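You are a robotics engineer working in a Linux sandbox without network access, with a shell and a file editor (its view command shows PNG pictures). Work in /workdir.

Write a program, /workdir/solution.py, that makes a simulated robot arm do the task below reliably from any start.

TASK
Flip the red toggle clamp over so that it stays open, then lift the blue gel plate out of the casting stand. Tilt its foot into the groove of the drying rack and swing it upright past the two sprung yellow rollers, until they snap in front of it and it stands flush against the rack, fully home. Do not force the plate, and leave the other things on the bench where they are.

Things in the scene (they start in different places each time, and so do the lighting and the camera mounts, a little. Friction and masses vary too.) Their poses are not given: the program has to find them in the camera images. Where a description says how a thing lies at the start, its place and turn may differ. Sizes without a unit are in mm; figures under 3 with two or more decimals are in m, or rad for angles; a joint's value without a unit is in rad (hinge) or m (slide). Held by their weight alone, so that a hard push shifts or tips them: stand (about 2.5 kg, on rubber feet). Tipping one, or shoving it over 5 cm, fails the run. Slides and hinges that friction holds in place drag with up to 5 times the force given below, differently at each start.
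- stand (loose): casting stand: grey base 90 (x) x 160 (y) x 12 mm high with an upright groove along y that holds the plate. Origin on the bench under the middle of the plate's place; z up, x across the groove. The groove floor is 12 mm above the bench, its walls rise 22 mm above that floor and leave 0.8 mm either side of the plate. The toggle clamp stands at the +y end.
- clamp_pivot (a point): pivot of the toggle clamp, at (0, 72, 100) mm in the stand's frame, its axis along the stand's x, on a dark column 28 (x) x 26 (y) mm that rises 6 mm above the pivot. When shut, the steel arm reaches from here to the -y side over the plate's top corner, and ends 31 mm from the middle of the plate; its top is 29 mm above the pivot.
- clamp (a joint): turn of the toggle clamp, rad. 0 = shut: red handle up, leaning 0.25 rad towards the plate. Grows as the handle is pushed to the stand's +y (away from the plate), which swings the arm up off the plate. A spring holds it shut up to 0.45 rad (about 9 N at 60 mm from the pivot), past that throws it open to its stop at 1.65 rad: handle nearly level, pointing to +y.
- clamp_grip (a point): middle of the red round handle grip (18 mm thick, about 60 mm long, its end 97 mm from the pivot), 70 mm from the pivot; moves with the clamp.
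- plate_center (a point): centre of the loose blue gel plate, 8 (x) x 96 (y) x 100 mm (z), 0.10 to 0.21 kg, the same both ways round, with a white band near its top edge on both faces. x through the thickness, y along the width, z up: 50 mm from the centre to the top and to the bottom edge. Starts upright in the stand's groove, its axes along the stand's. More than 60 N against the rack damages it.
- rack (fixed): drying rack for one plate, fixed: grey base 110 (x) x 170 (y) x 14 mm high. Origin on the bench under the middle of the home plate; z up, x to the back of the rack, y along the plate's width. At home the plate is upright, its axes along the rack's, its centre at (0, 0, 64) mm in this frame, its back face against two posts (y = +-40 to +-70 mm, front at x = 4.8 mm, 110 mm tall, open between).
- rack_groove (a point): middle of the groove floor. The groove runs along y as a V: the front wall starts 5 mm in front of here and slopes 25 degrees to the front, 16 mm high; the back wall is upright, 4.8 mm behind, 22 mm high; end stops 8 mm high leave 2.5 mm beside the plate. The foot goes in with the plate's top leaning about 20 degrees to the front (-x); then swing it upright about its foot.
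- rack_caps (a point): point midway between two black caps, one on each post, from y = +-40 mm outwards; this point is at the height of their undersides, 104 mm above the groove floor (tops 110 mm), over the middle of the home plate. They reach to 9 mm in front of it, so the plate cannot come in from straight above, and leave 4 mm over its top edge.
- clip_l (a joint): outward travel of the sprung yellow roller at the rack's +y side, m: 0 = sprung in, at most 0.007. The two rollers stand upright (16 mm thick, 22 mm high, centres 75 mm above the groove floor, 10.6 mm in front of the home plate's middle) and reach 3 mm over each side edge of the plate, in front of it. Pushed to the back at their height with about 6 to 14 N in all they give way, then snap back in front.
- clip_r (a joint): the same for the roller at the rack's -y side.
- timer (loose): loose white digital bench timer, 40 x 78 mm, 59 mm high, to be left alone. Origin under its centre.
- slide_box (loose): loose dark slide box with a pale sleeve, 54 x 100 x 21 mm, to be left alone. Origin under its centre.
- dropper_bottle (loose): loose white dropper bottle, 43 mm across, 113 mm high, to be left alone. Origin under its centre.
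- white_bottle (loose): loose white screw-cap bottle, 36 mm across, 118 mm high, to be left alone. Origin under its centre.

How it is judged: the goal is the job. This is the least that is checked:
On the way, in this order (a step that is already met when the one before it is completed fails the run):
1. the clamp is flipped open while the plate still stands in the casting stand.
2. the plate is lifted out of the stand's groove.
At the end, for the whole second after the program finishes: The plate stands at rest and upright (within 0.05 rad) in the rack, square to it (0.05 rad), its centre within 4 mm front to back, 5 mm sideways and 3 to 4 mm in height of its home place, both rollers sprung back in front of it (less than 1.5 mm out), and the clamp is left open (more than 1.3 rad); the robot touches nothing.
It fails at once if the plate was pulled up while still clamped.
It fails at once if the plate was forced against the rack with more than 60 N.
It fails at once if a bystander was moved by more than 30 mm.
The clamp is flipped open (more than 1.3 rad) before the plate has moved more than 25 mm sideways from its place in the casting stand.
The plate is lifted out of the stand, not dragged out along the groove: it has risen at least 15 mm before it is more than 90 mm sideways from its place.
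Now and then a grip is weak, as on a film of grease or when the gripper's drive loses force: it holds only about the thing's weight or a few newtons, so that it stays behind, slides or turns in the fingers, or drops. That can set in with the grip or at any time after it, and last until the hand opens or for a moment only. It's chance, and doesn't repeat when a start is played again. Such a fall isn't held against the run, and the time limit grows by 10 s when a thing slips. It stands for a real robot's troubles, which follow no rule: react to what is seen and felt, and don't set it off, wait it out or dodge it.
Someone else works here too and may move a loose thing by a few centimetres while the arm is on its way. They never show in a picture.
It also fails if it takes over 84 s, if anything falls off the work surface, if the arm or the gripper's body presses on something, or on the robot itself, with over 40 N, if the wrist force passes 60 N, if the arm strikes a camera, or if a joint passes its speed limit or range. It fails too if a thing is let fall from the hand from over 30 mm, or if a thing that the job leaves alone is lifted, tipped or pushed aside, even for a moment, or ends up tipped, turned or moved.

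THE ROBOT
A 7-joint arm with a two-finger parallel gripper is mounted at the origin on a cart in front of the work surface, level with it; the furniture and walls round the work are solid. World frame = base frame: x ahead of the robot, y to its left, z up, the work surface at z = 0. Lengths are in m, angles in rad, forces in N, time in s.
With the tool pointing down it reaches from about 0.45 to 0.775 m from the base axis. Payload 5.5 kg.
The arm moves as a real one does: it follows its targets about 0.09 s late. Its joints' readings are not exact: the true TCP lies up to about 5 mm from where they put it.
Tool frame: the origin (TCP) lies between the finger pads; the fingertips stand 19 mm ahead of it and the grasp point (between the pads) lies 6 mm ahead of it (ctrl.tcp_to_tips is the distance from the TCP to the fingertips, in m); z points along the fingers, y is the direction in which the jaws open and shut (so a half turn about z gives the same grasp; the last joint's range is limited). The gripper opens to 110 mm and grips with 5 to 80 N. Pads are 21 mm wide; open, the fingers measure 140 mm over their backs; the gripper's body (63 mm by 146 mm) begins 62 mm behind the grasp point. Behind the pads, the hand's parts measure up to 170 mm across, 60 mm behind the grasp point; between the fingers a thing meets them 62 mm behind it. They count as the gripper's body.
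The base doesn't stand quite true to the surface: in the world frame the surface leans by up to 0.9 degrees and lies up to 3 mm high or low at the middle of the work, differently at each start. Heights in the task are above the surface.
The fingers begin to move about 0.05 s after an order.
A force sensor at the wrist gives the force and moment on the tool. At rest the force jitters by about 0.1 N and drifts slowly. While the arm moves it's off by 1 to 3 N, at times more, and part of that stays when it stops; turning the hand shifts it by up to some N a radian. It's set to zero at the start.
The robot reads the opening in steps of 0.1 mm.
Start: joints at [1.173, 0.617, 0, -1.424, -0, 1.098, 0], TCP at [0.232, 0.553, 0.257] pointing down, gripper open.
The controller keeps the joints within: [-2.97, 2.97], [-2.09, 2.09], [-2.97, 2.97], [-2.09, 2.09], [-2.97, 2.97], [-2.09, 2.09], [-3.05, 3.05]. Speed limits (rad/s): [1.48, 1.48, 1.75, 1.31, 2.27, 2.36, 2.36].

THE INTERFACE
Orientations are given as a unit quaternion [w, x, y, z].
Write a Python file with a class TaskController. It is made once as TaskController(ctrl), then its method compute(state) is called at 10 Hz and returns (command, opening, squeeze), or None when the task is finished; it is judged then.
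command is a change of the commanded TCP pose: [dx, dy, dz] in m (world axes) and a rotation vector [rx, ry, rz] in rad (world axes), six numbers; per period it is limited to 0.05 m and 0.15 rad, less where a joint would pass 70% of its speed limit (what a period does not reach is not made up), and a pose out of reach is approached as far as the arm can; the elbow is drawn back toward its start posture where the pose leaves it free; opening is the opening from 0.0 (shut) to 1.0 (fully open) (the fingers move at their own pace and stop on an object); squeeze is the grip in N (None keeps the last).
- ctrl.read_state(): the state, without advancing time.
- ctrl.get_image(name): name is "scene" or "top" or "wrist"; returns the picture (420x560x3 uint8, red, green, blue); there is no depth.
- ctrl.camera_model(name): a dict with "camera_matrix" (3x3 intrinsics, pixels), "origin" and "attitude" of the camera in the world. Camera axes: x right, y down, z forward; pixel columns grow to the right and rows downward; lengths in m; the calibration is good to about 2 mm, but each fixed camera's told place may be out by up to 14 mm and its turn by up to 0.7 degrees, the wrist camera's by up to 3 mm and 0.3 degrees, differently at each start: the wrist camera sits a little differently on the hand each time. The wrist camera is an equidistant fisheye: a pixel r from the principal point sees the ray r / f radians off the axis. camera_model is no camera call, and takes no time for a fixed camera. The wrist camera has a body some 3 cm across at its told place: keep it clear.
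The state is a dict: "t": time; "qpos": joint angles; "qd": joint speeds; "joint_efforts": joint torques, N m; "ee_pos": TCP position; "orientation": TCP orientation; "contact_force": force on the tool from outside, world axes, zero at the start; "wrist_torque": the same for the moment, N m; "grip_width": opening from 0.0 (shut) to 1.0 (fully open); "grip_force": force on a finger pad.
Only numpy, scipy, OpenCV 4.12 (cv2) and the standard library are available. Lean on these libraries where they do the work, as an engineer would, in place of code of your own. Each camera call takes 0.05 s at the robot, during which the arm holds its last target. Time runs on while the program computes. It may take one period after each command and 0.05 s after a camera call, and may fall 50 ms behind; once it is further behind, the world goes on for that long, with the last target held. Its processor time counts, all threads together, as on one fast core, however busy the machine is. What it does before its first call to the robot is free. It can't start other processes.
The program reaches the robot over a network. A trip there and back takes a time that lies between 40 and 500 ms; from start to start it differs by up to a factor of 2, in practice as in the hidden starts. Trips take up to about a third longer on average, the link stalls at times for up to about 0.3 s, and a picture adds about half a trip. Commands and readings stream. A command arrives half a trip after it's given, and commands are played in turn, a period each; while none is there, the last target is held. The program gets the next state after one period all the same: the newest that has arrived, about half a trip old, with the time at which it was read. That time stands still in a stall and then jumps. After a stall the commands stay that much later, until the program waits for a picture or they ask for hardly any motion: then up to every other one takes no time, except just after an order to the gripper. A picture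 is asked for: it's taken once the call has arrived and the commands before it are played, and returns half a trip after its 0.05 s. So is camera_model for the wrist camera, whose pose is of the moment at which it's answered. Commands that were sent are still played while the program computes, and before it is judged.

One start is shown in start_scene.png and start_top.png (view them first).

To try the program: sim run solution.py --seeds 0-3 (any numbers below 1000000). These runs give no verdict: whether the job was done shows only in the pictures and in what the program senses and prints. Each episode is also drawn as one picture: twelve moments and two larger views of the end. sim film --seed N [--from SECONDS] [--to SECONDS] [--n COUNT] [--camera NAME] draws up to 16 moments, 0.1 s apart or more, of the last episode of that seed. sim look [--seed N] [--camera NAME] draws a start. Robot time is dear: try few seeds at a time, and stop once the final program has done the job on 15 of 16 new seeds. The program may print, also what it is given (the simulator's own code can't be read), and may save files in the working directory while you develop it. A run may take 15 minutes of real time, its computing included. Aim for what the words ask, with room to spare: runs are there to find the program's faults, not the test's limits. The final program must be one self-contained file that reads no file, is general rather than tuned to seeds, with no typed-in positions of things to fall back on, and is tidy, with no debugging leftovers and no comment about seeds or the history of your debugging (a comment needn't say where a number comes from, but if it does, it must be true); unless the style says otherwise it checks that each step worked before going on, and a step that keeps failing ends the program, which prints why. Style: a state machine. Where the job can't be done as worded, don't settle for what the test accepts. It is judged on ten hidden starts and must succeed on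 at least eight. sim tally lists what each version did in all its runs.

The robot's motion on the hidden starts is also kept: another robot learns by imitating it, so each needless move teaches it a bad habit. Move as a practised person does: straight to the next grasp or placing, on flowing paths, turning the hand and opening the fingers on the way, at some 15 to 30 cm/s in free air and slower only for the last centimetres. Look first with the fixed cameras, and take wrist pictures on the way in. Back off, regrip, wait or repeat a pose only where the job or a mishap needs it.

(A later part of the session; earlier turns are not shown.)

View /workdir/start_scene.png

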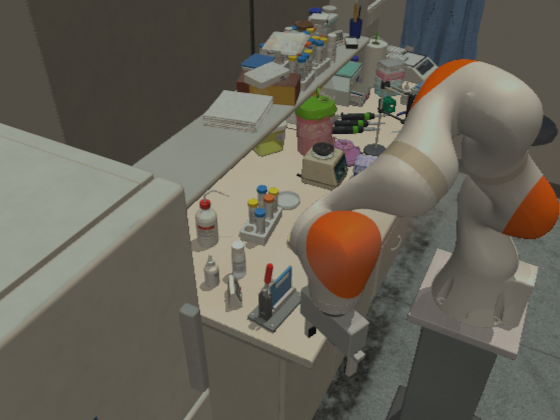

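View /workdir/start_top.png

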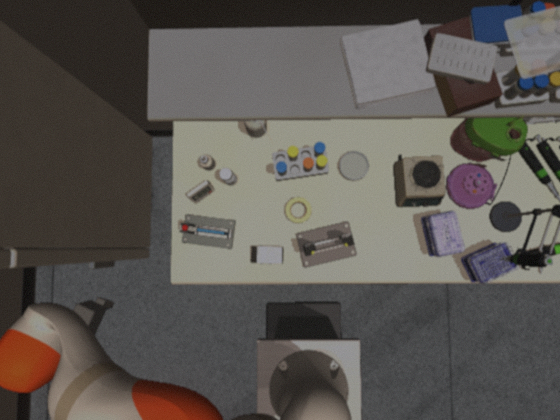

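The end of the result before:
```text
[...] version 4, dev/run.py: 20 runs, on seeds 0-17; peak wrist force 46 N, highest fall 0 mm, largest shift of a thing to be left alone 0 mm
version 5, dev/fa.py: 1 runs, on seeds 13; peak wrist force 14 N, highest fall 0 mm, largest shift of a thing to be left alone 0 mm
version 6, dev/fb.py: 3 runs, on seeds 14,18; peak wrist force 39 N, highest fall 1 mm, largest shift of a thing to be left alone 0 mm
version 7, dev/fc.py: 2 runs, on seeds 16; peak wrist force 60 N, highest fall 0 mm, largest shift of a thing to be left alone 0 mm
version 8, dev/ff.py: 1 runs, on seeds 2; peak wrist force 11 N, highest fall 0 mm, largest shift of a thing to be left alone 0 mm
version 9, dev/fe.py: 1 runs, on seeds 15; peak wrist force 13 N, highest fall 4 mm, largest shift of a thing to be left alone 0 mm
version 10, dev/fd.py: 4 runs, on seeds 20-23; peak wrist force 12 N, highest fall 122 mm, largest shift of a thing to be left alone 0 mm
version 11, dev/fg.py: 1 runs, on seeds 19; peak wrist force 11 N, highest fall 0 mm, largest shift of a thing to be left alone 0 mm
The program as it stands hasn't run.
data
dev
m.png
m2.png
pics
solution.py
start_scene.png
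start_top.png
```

```bash
cd /workdir && sed -n 315,665p solution.py
```

```text
        u = np.linspace(-1, 1, 60)[:, None]
        rim = np.vstack([np.c_[s * hx + 0 * u, hy * u] for s in (-1, 1)]
                        + [np.c_[hx * u, s * hy + 0 * u] for s in (-1, 1)])
        outward = np.repeat([[-1, 0], [1, 0], [0, -1], [0, 1]], len(u), axis=0)
        scores = []
        for yaw in yaws:
            R = turn(z=yaw).R[:2, :2]
            template = np.zeros((2 * k + 1, 2 * k + 1, 2), np.float32)
            cols, rows = np.rint(rim @ R.T / cell + k).astype(int).T
            np.add.at(template, (rows, cols), outward @ R.T / len(rim))
            scores.append(cv2.matchTemplate(slope, template, cv2.TM_CCORR))
        scores = np.array(scores)
        best, best_yaw, apart = scores.max(0), scores.argmax(0), 2 * int(4 * MM / cell + 1) + 1
        rows, cols = np.nonzero(best == cv2.dilate(best, np.ones((apart, apart))))
        return [(best[r, c], Pose([xs[c + k], ys[r + k], middle[2]]) @ turn(z=yaws[best_yaw[r, c]])
                 @ Pose(-base.pose.p * [1, 1, 0]))
                for r, c in sorted(zip(rows, cols), key=lambda rc: -best[rc])[:12]]

    def rays(self, pixels):
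        xy = (pixels - self.centre) / self.focal
        r = np.linalg.norm(xy, axis=-1, keepdims=True) + 1e-12
        angle = r if self.fisheye else np.arctan(r)
        return np.concatenate([xy / r * np.sin(angle), np.cos(angle)], -1) @ self.camera.R.T

    def is_coloured(self, look):
        return self.channels[look] > 0.25 * self.channels['bright']

    def rate_plates(self, poses, blockers):
        """For each pose of the plate: blue minus other pixels inside its silhouette, and the number of pixels."""
        skeleton = plate_shape()[0].skeleton()
        outlines = np.clip(self.project(np.array([pose(skeleton) for pose in poses])), -2000, 2000)
        size = np.array(self.image.shape[1::-1])
        low = np.clip(outlines.min((0, 1)), 0, size - 2).astype(int)
        high = np.clip(outlines.max((0, 1)) + 2, low + 1, size).astype(int)
        votes = np.where(self.is_coloured('blue')[low[1]:high[1], low[0]:high[0]], 1, -1).astype(np.int8)
        pixels = np.stack(np.meshgrid(np.arange(low[0], high[0], 3), np.arange(low[1], high[1], 3)), -1)
        far = self.camera.p + 2 * self.rays(pixels + 1).reshape(-1, 3)
        hidden = np.zeros(len(far), bool)
        for part in blockers:
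            hidden |= part.hides(self.camera.p, far, 0.0)
        hidden = hidden.reshape(pixels.shape[:2]).repeat(3, 0).repeat(3, 1)[:votes.shape[0], :votes.shape[1]]
        votes[hidden & (votes < 0)] = 0
        ratings = []
        for outline in outlines - low:
            x, y, w, h = cv2.boundingRect(np.maximum(outline, 0).astype(np.float32))
            patch = votes[y:y + h, x:x + w]
            inside = np.zeros((h, w), np.uint8)
            cv2.fillConvexPoly(inside, cv2.convexHull(np.rint(8 * (outline - (x, y))).astype(np.int32)), 1, shift=3)
            counted = patch[inside[:patch.shape[0], :patch.shape[1]] > 0]
            ratings.append((counted.sum(), np.count_nonzero(counted)))
        return np.array(ratings).T

    def stands_out(self, look, points, around):
        """How much more of a look there is near each point than is usual at the points `around`."""
        near = np.mgrid[-1:2, -1:2].reshape(2, -1).T
        usual, light = (np.median(self.sample(c, self.project(around))) for c in (look, 'bright'))
        return (self.sample(look, self.project(points)[:, None] + near).max(1) - usual) / light


def survey(view):
    """Rough poses of the stand and the rack from the top camera, searched over the arm's reach."""
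    def marks(pose, spots):
        base = pose(np.array([[x, y, 13] for x in (-35, 35) for y in (-40, 0, 40)]) * MM)
        return np.mean([np.clip(view.stands_out(look, pose(np.array(p) * MM), base) / 0.4, 0, 1).mean()
                        for look, p in spots])

    poses = []
    for shape, spots in (
            (stand_shape(0), [('red', [[0, 55, 168]]), ('blue', [[0, y, 110] for y in (-35, -20, -5)])]),
            (rack_shape(), [('dark', [[0, -57, 120], [0, 57, 120]]), ('yellow', [[-12, -50, 98], [-12, 50, 98]])])):
        options = view.search_base(shape, (0.55, 0.0, 0.0), (0.22, 0.55), np.arange(-0.7, 0.71, 0.05), 3 * MM)
        rated = [(score * marks(pose, spots), pose) for score, pose in options]
        rating, pose = max(rated, key=lambda r: r[0])
        poses.append(pose if rating > 0.25 else None)
    return poses


def locate(view, shape, rough, blockers):
    """Exact pose of the stand or the rack in a wrist picture, searched round a rough one; None if not found."""
    def options():
        yield rough
        yaws = np.arctan2(rough.R[1, 0], rough.R[0, 0]) + np.arange(-0.3, 0.31, 0.06)
        middle = rough(shape[0].pose.p * [1, 1, 0])
        for _, option in view.search_base(shape, middle, (0.075, 0.075), yaws, 2.5 * MM)[:8]:
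            yield option

    for start in options():
        pose, found = view.fit(shape, view.match_nearby(shape, start, blockers), ON_BENCH, blockers)
        if found > 0.55:
            pose, found = view.fit(shape, pose, ON_BENCH, blockers, reaches=(3, 2))
            if found > 0.68:
                return pose
    return None


def find_plate(view, poses, spread, blockers):
    """The plate's exact pose; None if none of `poses` is near it. The first one is what is expected."""
    starts = sorted({0, view.rate_plates(poses, blockers)[0].argmax()})
    fits = [view.fit(plate_shape(), poses[i], spread, blockers) for i in starts]
    rating, area = view.rate_plates([pose for pose, _ in fits], blockers)
    best = -1 if rating[-1] * fits[-1][1] > 1.02 * rating[0] * fits[0][1] else 0
    pose, found = fits[best]
    return pose if found > 0.5 and rating[best] > max(150, 0.35 * area[best]) else None


def placed(shape, pose):
    """The solid parts of a shape, moved to `pose`, as blockers."""
    return [part.moved(pose) for part in shape[BASE_PARTS:]]


def clamp_is_open(view, stand):
    """From the clamp's side: the red handle lies level. From the other side: the plate's top corner is bare."""
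    if stand.inv()(view.camera.p)[1] > 0:
        look, points = 'red', (stand @ handle_frame(1.65))(np.outer(np.arange(42, 62, 3), [0, 0, MM]))
    else:
        look, points = 'blue', stand(np.array([[0, y, 112] for y in range(38, 45)]) * MM)
    pixels = view.project(points)
    cols, rows = np.rint(pixels[view.contains(pixels)]).astype(int).T
    return view.is_coloured(look)[rows, cols].sum() > 0.35 * len(rows)


# ---------------------------------------------------------------- the arm

PERIOD = 0.1
SHOULDER = np.array([0.0, 0.0, 0.36])
WRIST = shift(z=-265)                # the wrist's centre in the tool frame
FULL_GAP = 110.0                     # mm
FIRM, MILD, LIGHT = 40.0, 15.0, 7.0  # grips, N


class Arm:
    """Keeps the commanded pose and turns paths into commands. Its generators yield one command per period."""

    def __init__(self, ctrl):
        self.ctrl, self.state = ctrl, ctrl.read_state()
        self.target, self.last_step = self.pose, np.zeros(3)
        self.gap_order, self.squeeze = FULL_GAP, FIRM
        model = ctrl.camera_model('wrist')
        self.matrix = model['camera_matrix']
        self.mount = self.pose.inv() @ Pose.from_quat(model['origin'], model['attitude'])

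    @property
    def pose(self):
        return Pose.from_quat(self.state['ee_pos'], self.state['orientation'])

    @property
    def gap(self):
        return self.state['grip_width'] * FULL_GAP

    @property
    def force(self):
        return np.asarray(self.state['contact_force'])

    def command(self, pose):
        change = np.r_[pose.p - self.target.p, Rotation.from_matrix(pose.R @ self.target.R.T).as_rotvec()]
        self.target, self.last_step = pose, change[:3]
        return change, self.gap_order / FULL_GAP, self.squeeze

    def wait_until(self, condition, periods):
        """Hold still until the condition is met, at most for `periods`. Returns whether it was."""
        for _ in range(periods):
            if condition():
                return True
            yield self.command(self.target)
        return condition()

    def has_arrived(self):
        return np.linalg.norm(self.pose.p - self.target.p) < 0.6 * MM

    def brake(self):
        """Let an interrupted free-air move run out."""
        step = self.last_step
        for share in (0.6, 0.3, 0.1):
            yield self.command(Pose(self.target.p + share * step, self.target.R))

    def grip(self, squeeze):
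        """Shut the fingers, afresh if they lack force. Returns whether they hold the plate firmly."""
        for _ in range(3):
            self.gap_order, self.squeeze = 0.0, squeeze
            yield from self.wait_until(lambda: self.gap < 10, 15)
            if (yield from self.wait_until(self.holds_firmly, 3)) or not self.holds_plate():
                break
            yield from self.release(24)
        return self.holds_firmly()

    def release(self, gap):
        self.gap_order = gap
        yield from self.wait_until(lambda: self.gap > min(gap - 3, 20), 15)

    def holds_plate(self):
        return 6 < self.gap < 10

    def holds_firmly(self):
        return self.holds_plate() and self.state['grip_force'] > 0.5 * self.squeeze

    def glide(self, legs, held=Pose(), stop=None, ease=0.5):
        """Move the frame `held` (fixed to the hand) through legs of (pose, speed[, gap]) with rounded corners.

        Returns False as soon as `stop()` is true, True at the end of the path.
        """
        poses, times, to_hand = [self.target @ held] + [leg[0] for leg in legs], [0.0], held.inv()
        for before, (pose, speed, *_) in zip(poses, legs):
            way = max(share * np.linalg.norm((pose @ at).p - (before @ at).p)
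                      for at, share in ((Pose(), 1), (to_hand, 1), (to_hand @ WRIST, min(1, speed / 0.25) * 0.9)))
            angle = np.linalg.norm((before.inv() @ pose).twist()[3:])
            times.append(times[-1] + max(way / speed, angle / min(5 * speed, 1.25), 0.01))
        fine = 5
        steps = int(np.ceil((times[-1] + ease) / PERIOD - 0.3))
        clock = np.clip(np.linspace(-ease / 2, times[-1] + ease / 2, steps * fine + 1), 0, times[-1])
        quats = Slerp(times, Rotation.from_matrix([p.R for p in poses]))(clock).as_quat(scalar_first=True)
        quats[1:] *= np.cumprod(np.sign(np.sum(quats[1:] * quats[:-1], 1)))[:, None]
        path = np.c_[np.transpose([np.interp(clock, times, [p.p[k] for p in poses]) for k in range(3)]), quats]
        window = np.hanning(2 * int(ease / PERIOD * fine / 2) + 1)
        path = convolve1d(path, window / window.sum(), axis=0, mode='nearest')
        for t, row in zip(clock[fine::fine], path[fine::fine]):
            if stop and stop():
                return False
            for start, leg in zip(times, legs):
                if len(leg) > 2 and start <= t:
                    self.gap_order = leg[2]
            yield self.command(Pose.from_quat(row[:3], row[3:]) @ to_hand)
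        return True

    def look(self):
        """Wrist picture, in free air. The queued commands have played out by then, so the target is read back."""
        image = self.ctrl.get_image('wrist')
        self.state = self.ctrl.read_state()
        self.target = self.pose
        return View(image, self.matrix, self.pose @ self.mount, fisheye=True)

    def shape(self):
        return hand_shape(self.gap, self.pose)

    def calibrate_camera(self, view):
        """Correct the camera's place on the hand by where it sees the finger pads."""
        seen, found = view.fit(pad_shape(self.gap), self.pose, np.array([3 * MM] * 3 + [1e-4] * 3),
                               reaches=(10, 6, 3, 2))
        if found > 0.6:
            self.mount = seen.inv() @ self.pose @ self.mount
            view.camera = self.pose @ self.mount


# ---------------------------------------------------------------- how the plate is held

LEAN = np.radians(20)
FOOT = shift(z=-50)  # the middle of the plate's bottom edge, in its own frame
PINCH = shift(z=6)   # the middle of the pads, in the tool frame


def hand_down(slant):
    """Hand pointing down, jaws across a thing's x, with the camera on the side to which the hand will slant."""
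    side = -1 if slant < 0 else 1
    return Pose(R=[[0, -side, 0], [-side, 0, 0], [0, 0, -1]])


def grasp_pose(slant):
    """The hand on the plate, slanted along the plate's width, as deep as the rack's caps let its body come."""
    depth = min(27, 60 * np.cos(slant) - 33 * abs(np.sin(slant)) - 20)
    return shift(z=50 - depth) @ turn(x=-slant) @ hand_down(slant) @ PINCH.inv()


def in_groove(lean, back=0.0):
    """The plate's foot in the rack's frame: leaning to the front, drawn `back` mm out along the plate."""
    return shift(z=14 + 4 * np.sin(lean)) @ turn(y=-lean) @ shift(z=back)


def elbow_room(hand):
    """How much nearer the wrist could come to the shoulder before the elbow meets its limit."""
    return np.linalg.norm((hand @ WRIST).p - SHOULDER) - 0.412


def choose_slant(rack):
    """The least slant of the hand that leaves the elbow room to lean the plate at the rack."""
    slants = sorted(np.radians(np.arange(-35, 36, 2.5)), key=abs)
    return max(slants, key=lambda s: min(
        elbow_room(rack @ in_groove(LEAN, 25) @ FOOT.inv() @ grasp_pose(s)), 0.015))


# ---------------------------------------------------------------- the job

FAST, NEAR = 0.26, 0.10  # m/s
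ENTRY = 13               # mm from the groove floor at which the foot is still above the end stops
VIEWPOINT = shift(-58, 0, 65) @ turn(y=-0.1)  # the foot, in the rack's frame, for the first picture of the rack
TRIES = 5
DROPPED = 'the plate slipped out of the fingers on the way, and a fallen plate cannot be picked up'


class GiveUp(Exception):
    """The job cannot go on; the message says why."""


class TaskController:
    """State machine. Each state is a generator that yields commands and returns the next state (None when done)."""

    def __init__(self, ctrl):
        self.ctrl, self.arm = ctrl, Arm(ctrl)
        self.stand = self.rack = self.plate = None  # poses in the world
        self.slant, self.lean = 0.0, LEAN
        self.held = None                            # the plate's foot in the tool frame
        self.rest = np.zeros(3)                     # the wrist force with the plate hanging free over the groove
        self.clamp_open, self.trouble = False, None
        self.machine = self.run()

    def compute(self, state):
        self.arm.state = state
        return next(self.machine, None)

    def run(self):
        state, visits = self.approach, Counter()
        try:
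            while state:
                visits[state] += 1
                if visits[state] > TRIES:
                    raise GiveUp(f'"{state.__name__}" keeps failing: {self.trouble}')
                state = yield from state()
            print('Done: the plate is home and the clamp is open.')
        except GiveUp as reason:
            print('Stopped:', reason)

    def report(self, trouble):
        self.trouble = trouble
        print(f't = {self.arm.state["t"]:.1f} s: {trouble}')

    def retry(self, state, trouble):
        self.report(trouble)
        return state

    @property
    def down(self):
        return hand_down(self.slant)

    def approach(self):
        """Find the stand and the rack with the top camera and swing over to the stand."""
        model = self.ctrl.camera_model('top')
        camera = Pose.from_quat(model['origin'], model['attitude'])
        self.stand, self.rack = survey(View(self.ctrl.get_image('top'), model['camera_matrix'], camera, fisheye=False))
        if self.stand is None or self.rack is None:
            return self.retry(self.approach, 'the top camera does not show both the stand and the rack')
        self.slant = choose_slant(self.rack)
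        start, goal = self.arm.target, self.stand @ shift(0, 5, 240) @ self.down
        swing = (start.inv() @ goal).twist()[3:]
        legs = []
        for u in np.linspace(0, 1, 9)[1:]:
            p = start.p + u * (goal.p - start.p)
            p[:2] *= max(1, min(np.hypot(*goal.p[:2]), 0.5) / np.hypot(*p[:2]))  # bow out round the robot's base
            legs.append((Pose(p, start.R) @ turn(*u * swing), FAST))
        yield from self.arm.glide(legs)
        return self.flip_clamp

    def flip_clamp(self):
        """Push the handle over with the shut fingers and come back to above the plate."""
```

```bash
cd /workdir && python3 - <<'E'
s=open('solution.py').read()
s=s.replace('"""Wrist picture, in free air. The queued commands have played out by then, so the target is read back."""','"""Take a wrist picture. The queued commands have played out by then, so the target is read back."""')
s=s.replace("""        for before, (pose, speed, *_) in zip(poses, legs):
            way = max(""","""        for before, (pose, speed, *_) in zip(poses, legs):
            # The speed bounds the held frame and the TCP, and on fast legs the wrist as well.
            way = max(""")
open('solution.py','w').write(s)
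E
sim run solution.py --seeds 100-103
```

```text
seed 100: ran (21.56 s, 0.68 s of it while the program computed)
  peaks (forces smoothed over 0.04 s; joint_speed as a share of its limit): {'wrist_N': 12.53, 'joint_speed': 0.44}
  printed:
    t = 8.9 s: the grip lost its force
    Done: the plate is home and the clamp is open.
seed 101: ran (19.82 s, 0.47 s of it while the program computed)
  peaks (forces smoothed over 0.04 s; joint_speed as a share of its limit): {'wrist_N': 13.43, 'joint_speed': 0.47}
  printed:
    Done: the plate is home and the clamp is open.
seed 102: ran (19.09 s, 0.56 s of it while the program computed)
  peaks (forces smoothed over 0.04 s; joint_speed as a share of its limit): {'wrist_N': 12.59, 'joint_speed': 0.57}
  printed:
    Done: the plate is home and the clamp is open.
seed 103: ran (21.93 s, 0.59 s of it while the program computed)
  peaks (forces smoothed over 0.04 s; joint_speed as a share of its limit): {'wrist_N': 13.86, 'joint_speed': 0.38}
  printed:
    t = 8.8 s: the grip lost its force
    Done: the plate is home and the clamp is open.
seed 100 drawn, picture: /workdir/pics/film_51_100.png
seed 101 drawn, picture: /workdir/pics/film_51_101.png
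seed 102 drawn, picture: /workdir/pics/film_51_102.png
seed 103 drawn, picture: /workdir/pics/film_51_103.png
4 run
```

View /workdir/pics/film_51_100.png

```bash
cd /workdir && cat > dev/ends.py <<'E'
import sys,glob,cv2,numpy as np
ims=[cv2.imread(sorted(glob.glob(f'pics/film_*_{s}.png'),key=lambda f:int(f.split('_')[1]))[-1])[675:] for s in sys.argv[1:]]
cv2.imwrite('m.png',np.vstack(ims))
E
python3 dev/ends.py 101 102 103
```

View /workdir/m.png

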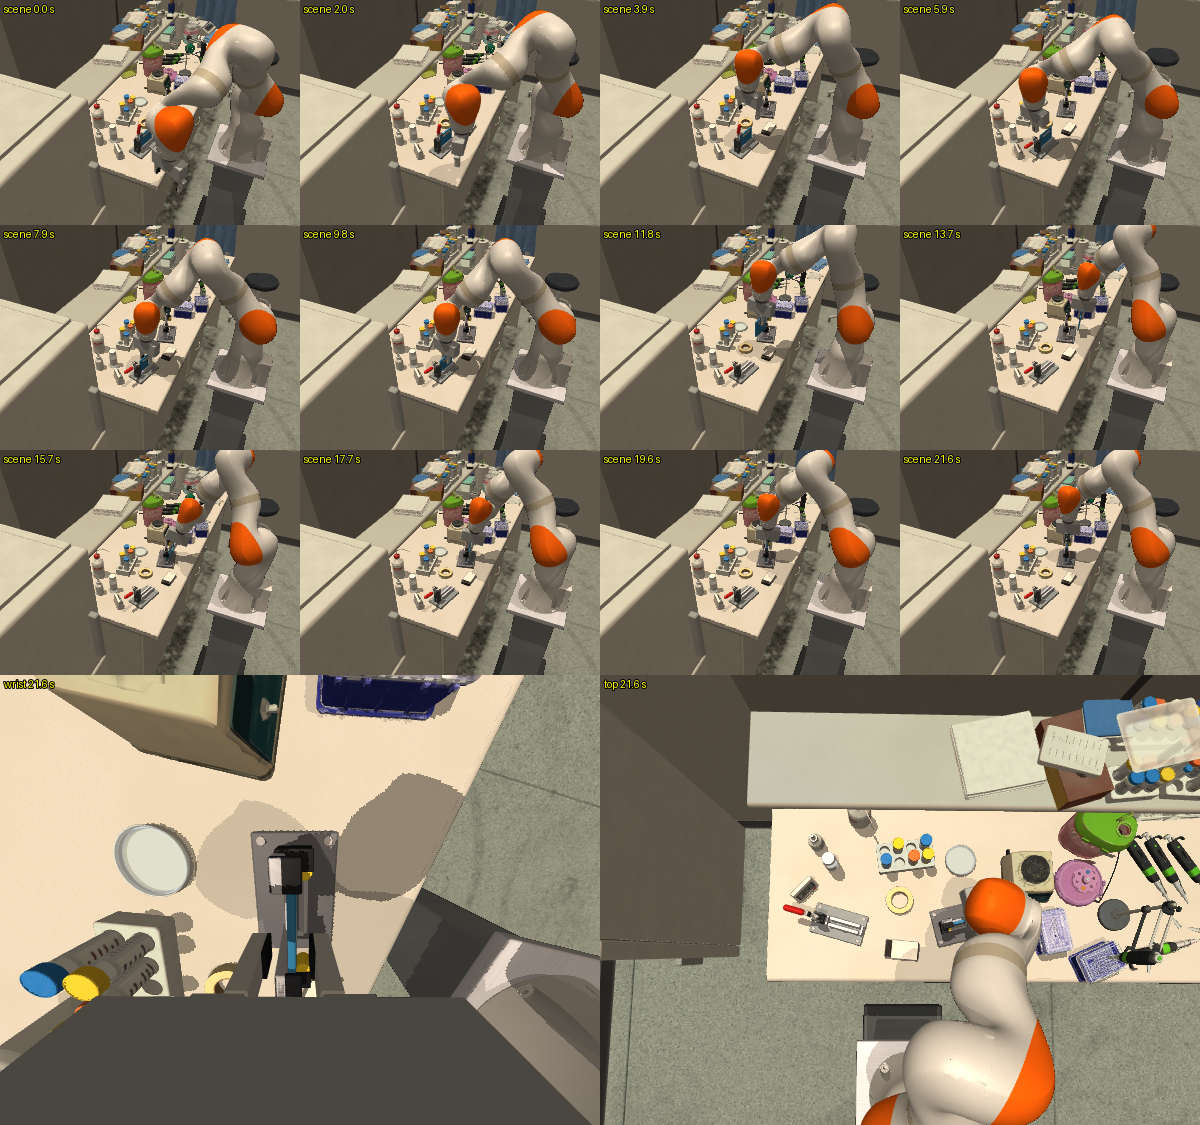

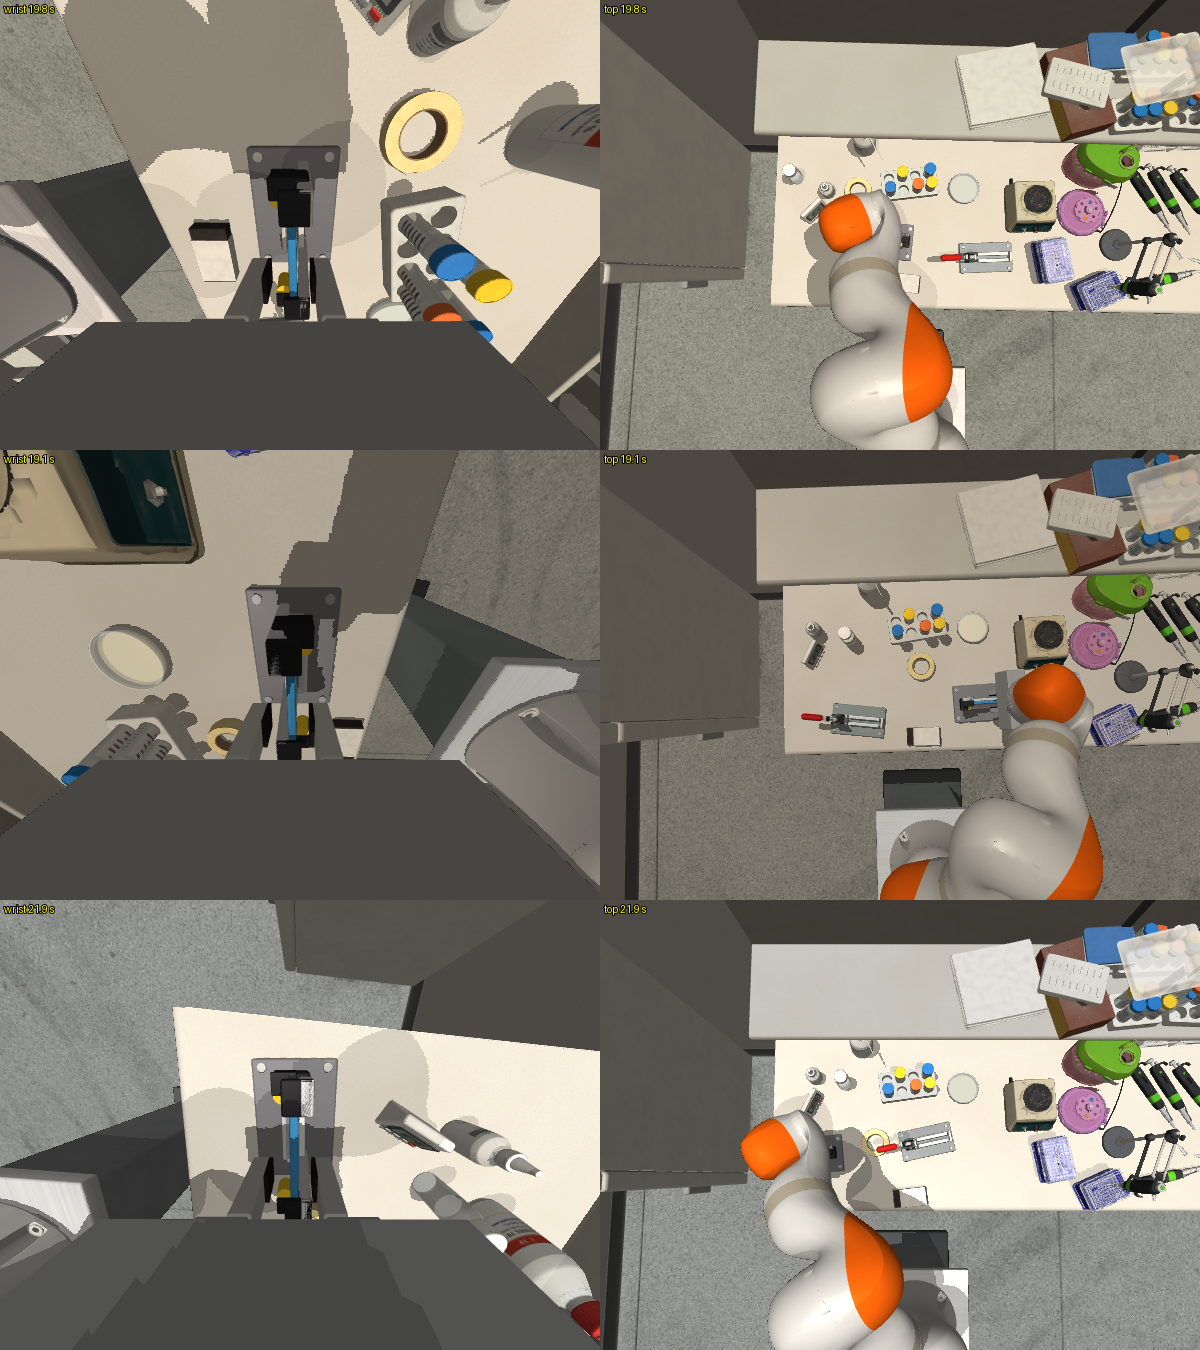

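```bash
cd /workdir && sim run solution.py --seeds 104-107 && python3 dev/ends.py 104 105 106 107
```

View /workdir/m.png

```text
seed 104: ran (20.67 s, 0.68 s of it while the program computed)
  peaks (forces smoothed over 0.04 s; joint_speed as a share of its limit): {'wrist_N': 14.34, 'joint_speed': 0.7}
  printed:
    Done: the plate is home and the clamp is open.
seed 105: ran (19.72 s, 0.54 s of it while the program computed)
  peaks (forces smoothed over 0.04 s; joint_speed as a share of its limit): {'wrist_N': 14.17, 'joint_speed': 0.6}
  printed:
    Done: the plate is home and the clamp is open.
seed 106: ran (20.75 s, 0.55 s of it while the program computed)
  peaks (forces smoothed over 0.04 s; joint_speed as a share of its limit): {'wrist_N': 14.1, 'joint_speed': 0.43}
  printed:
    Done: the plate is home and the clamp is open.
seed 107: ran (21.5 s, 0.58 s of it while the program computed)
  peaks (forces smoothed over 0.04 s; joint_speed as a share of its limit): {'wrist_N': 13.83, 'joint_speed': 0.57}
  printed:
    t = 8.6 s: the grip lost its force
    Done: the plate is home and the clamp is open.
seed 104 drawn, picture: /workdir/pics/film_55_104.png
seed 105 drawn, picture: /workdir/pics/film_55_105.png
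seed 106 drawn, picture: /workdir/pics/film_55_106.png
seed 107 drawn, picture: /workdir/pics/film_55_107.png
4 run
```

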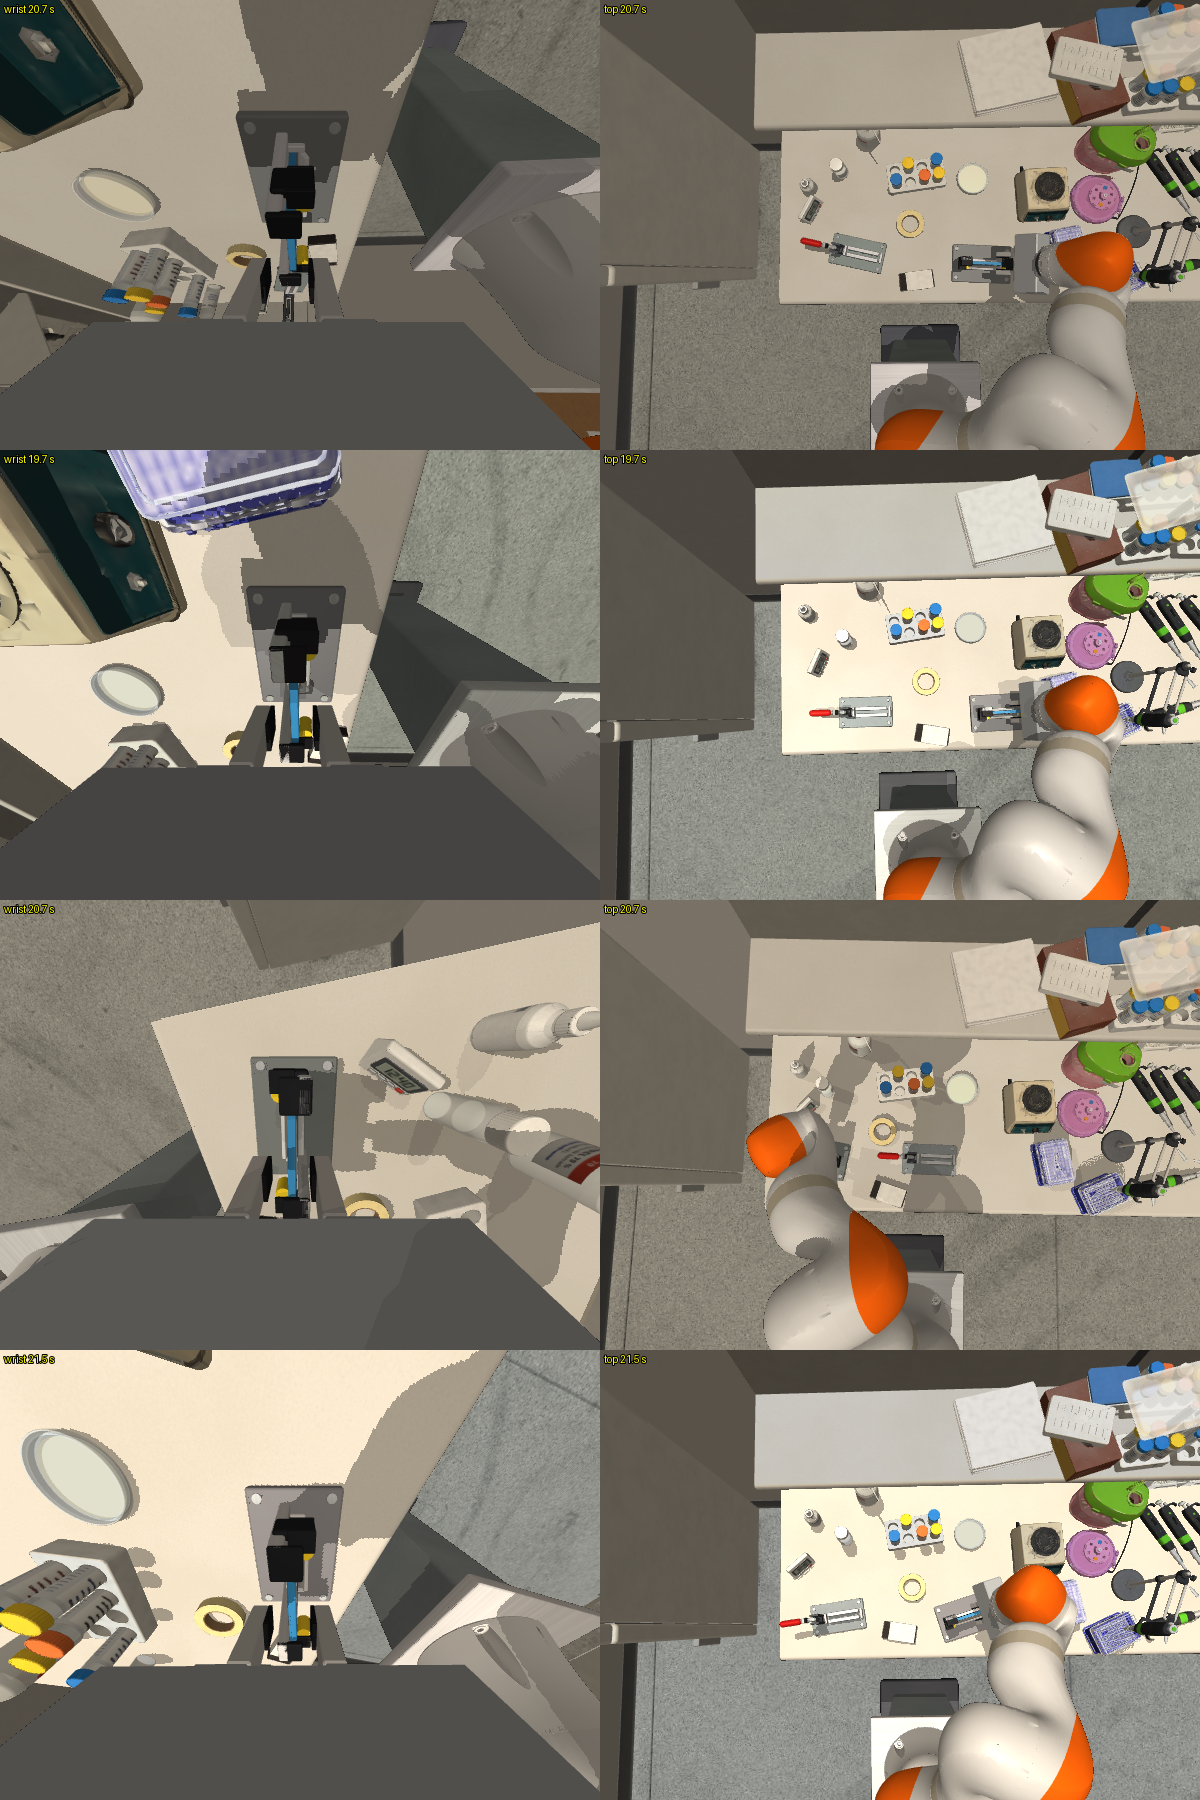

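```bash
cd /workdir && sim film --seed 107 --from 7.8 --to 10.8 --n 16 --camera wrist; cat dev/run.py; ls data/r | head -50
```

```text
picture: /workdir/pics/part_1_107.png
import sys,pickle,time,os,traceback; sys.path.insert(0,'/workdir')
import numpy as np, solution as S
np.set_printoptions(precision=3,suppress=True,linewidth=160)
class Spy:
    def __init__(s,c,o): s.c,s.o=c,o; s.tcp_to_tips=c.tcp_to_tips
    def read_state(s): return s.c.read_state()
    def camera_model(s,n):
        m=s.c.camera_model(n); s.o.models[n]=m; return m
    def get_image(s,n):
        im=s.c.get_image(n); s.o.shots.append((n,im,s.c.read_state(),len(s.o.log))); return im
class TaskController(S.TaskController):
    def __init__(s,c):
        s.log=[];s.shots=[];s.notes=[];s.models={}; s.name=f'/workdir/data/r/{time.time():.3f}.pk'
        super().__init__(Spy(c,s))
    def note(s,view,shape,pose):
        print('  pose',None if pose is None else pose.twist()*1e3)
        s.notes.append((len(s.shots)-1,view.camera,shape,pose,s.arm.pose,s.arm.gap))
    def save(s): pickle.dump(dict(log=s.log,shots=s.shots,notes=s.notes,models=s.models),open(s.name,'wb'))
    def compute(s,st):
        try: r=super().compute(st)
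        except Exception: print(traceback.format_exc()); r=None
        s.log.append((st,s.arm.target,s.arm.gap_order,s.machine.gi_yieldfrom.__name__ if r is not None and s.machine.gi_yieldfrom else ''))
        if r is None: s.save()
        return r
1799220735.681.pk
1799220835.881.pk
1799220836.042.pk
1799220836.068.pk
1799221112.639.pk
1799221112.720.pk
1799221112.740.pk
1799221112.825.pk
1799221243.955.pk
1799221244.102.pk
1799221244.148.pk
1799221244.196.pk
1799221261.989.pk
1799221266.353.pk
1799221547.886.pk
1799221547.905.pk
1799221547.922.pk
1799221548.032.pk
1799221565.322.pk
1799221565.367.pk
```

View /workdir/pics/part_1_107.png

```bash
cd /workdir && cat > dev/gf.py <<'E'
import sys,glob,pickle; sys.path.insert(0,'/workdir')
import numpy as np, solution
for f in sorted(glob.glob('data/r/*.pk'))[6:]:
    try: d=pickle.load(open(f,'rb'))
    except Exception as e: print(f,e); continue
    L=d['log']; i=[k for k,l in enumerate(L) if l[3]=='carry']
    if not i: continue
    print(f[-12:], ' '.join(f"{L[k][0]['grip_force']:.0f}" for k in range(i[0]-2,i[0]+14)), '|', L[min(i[0]+13,len(L)-1)][3])
E
python3 dev/gf.py
```

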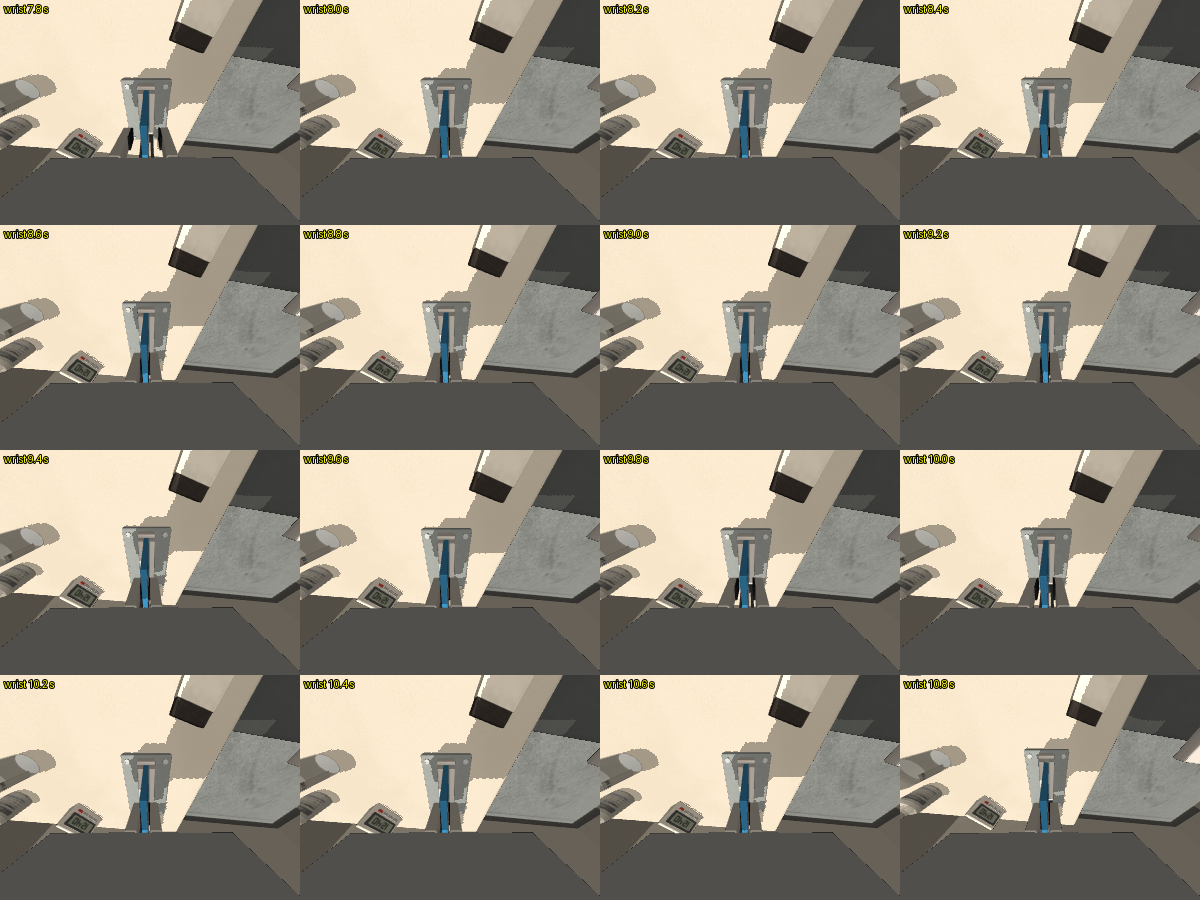

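```text
21112.740.pk 0 0 40 40 40 40 40 40 40 40 40 40 40 40 40 40 | carry
21112.825.pk 0 0 40 40 40 40 40 40 40 40 40 40 40 40 40 40 | carry
21243.955.pk 0 0 40 40 40 40 40 40 40 40 40 40 40 40 40 40 | carry
21244.102.pk 0 0 40 40 40 40 40 40 40 40 40 40 40 40 40 40 | carry
21244.148.pk 0 0 40 40 40 40 40 40 40 40 40 40 40 40 40 40 | carry
21244.196.pk 0 0 40 40 40 40 40 40 40 40 40 40 40 40 40 40 | carry
21261.989.pk 0 0 7 40 40 6 5 5 5 5 0 0 0 0 0 0 | carry
21266.353.pk 0 0 40 40 40 40 40 40 40 40 40 40 40 40 40 40 | carry
21547.886.pk 0 0 40 40 40 40 40 40 40 40 40 40 40 40 40 40 | carry
21547.905.pk 0 0 40 40 40 40 40 40 40 40 40 40 40 40 40 40 | carry
21547.922.pk 0 0 40 40 40 40 40 40 40 40 40 40 40 40 40 40 | carry
21548.032.pk 0 0 40 40 40 40 40 40 40 40 40 40 40 40 40 40 | carry
21565.322.pk 0 0 40 40 40 40 40 40 40 40 40 40 40 40 40 40 | carry
21565.367.pk 0 0 40 40 40 40 40 40 40 40 40 40 40 40 40 40 | carry
```

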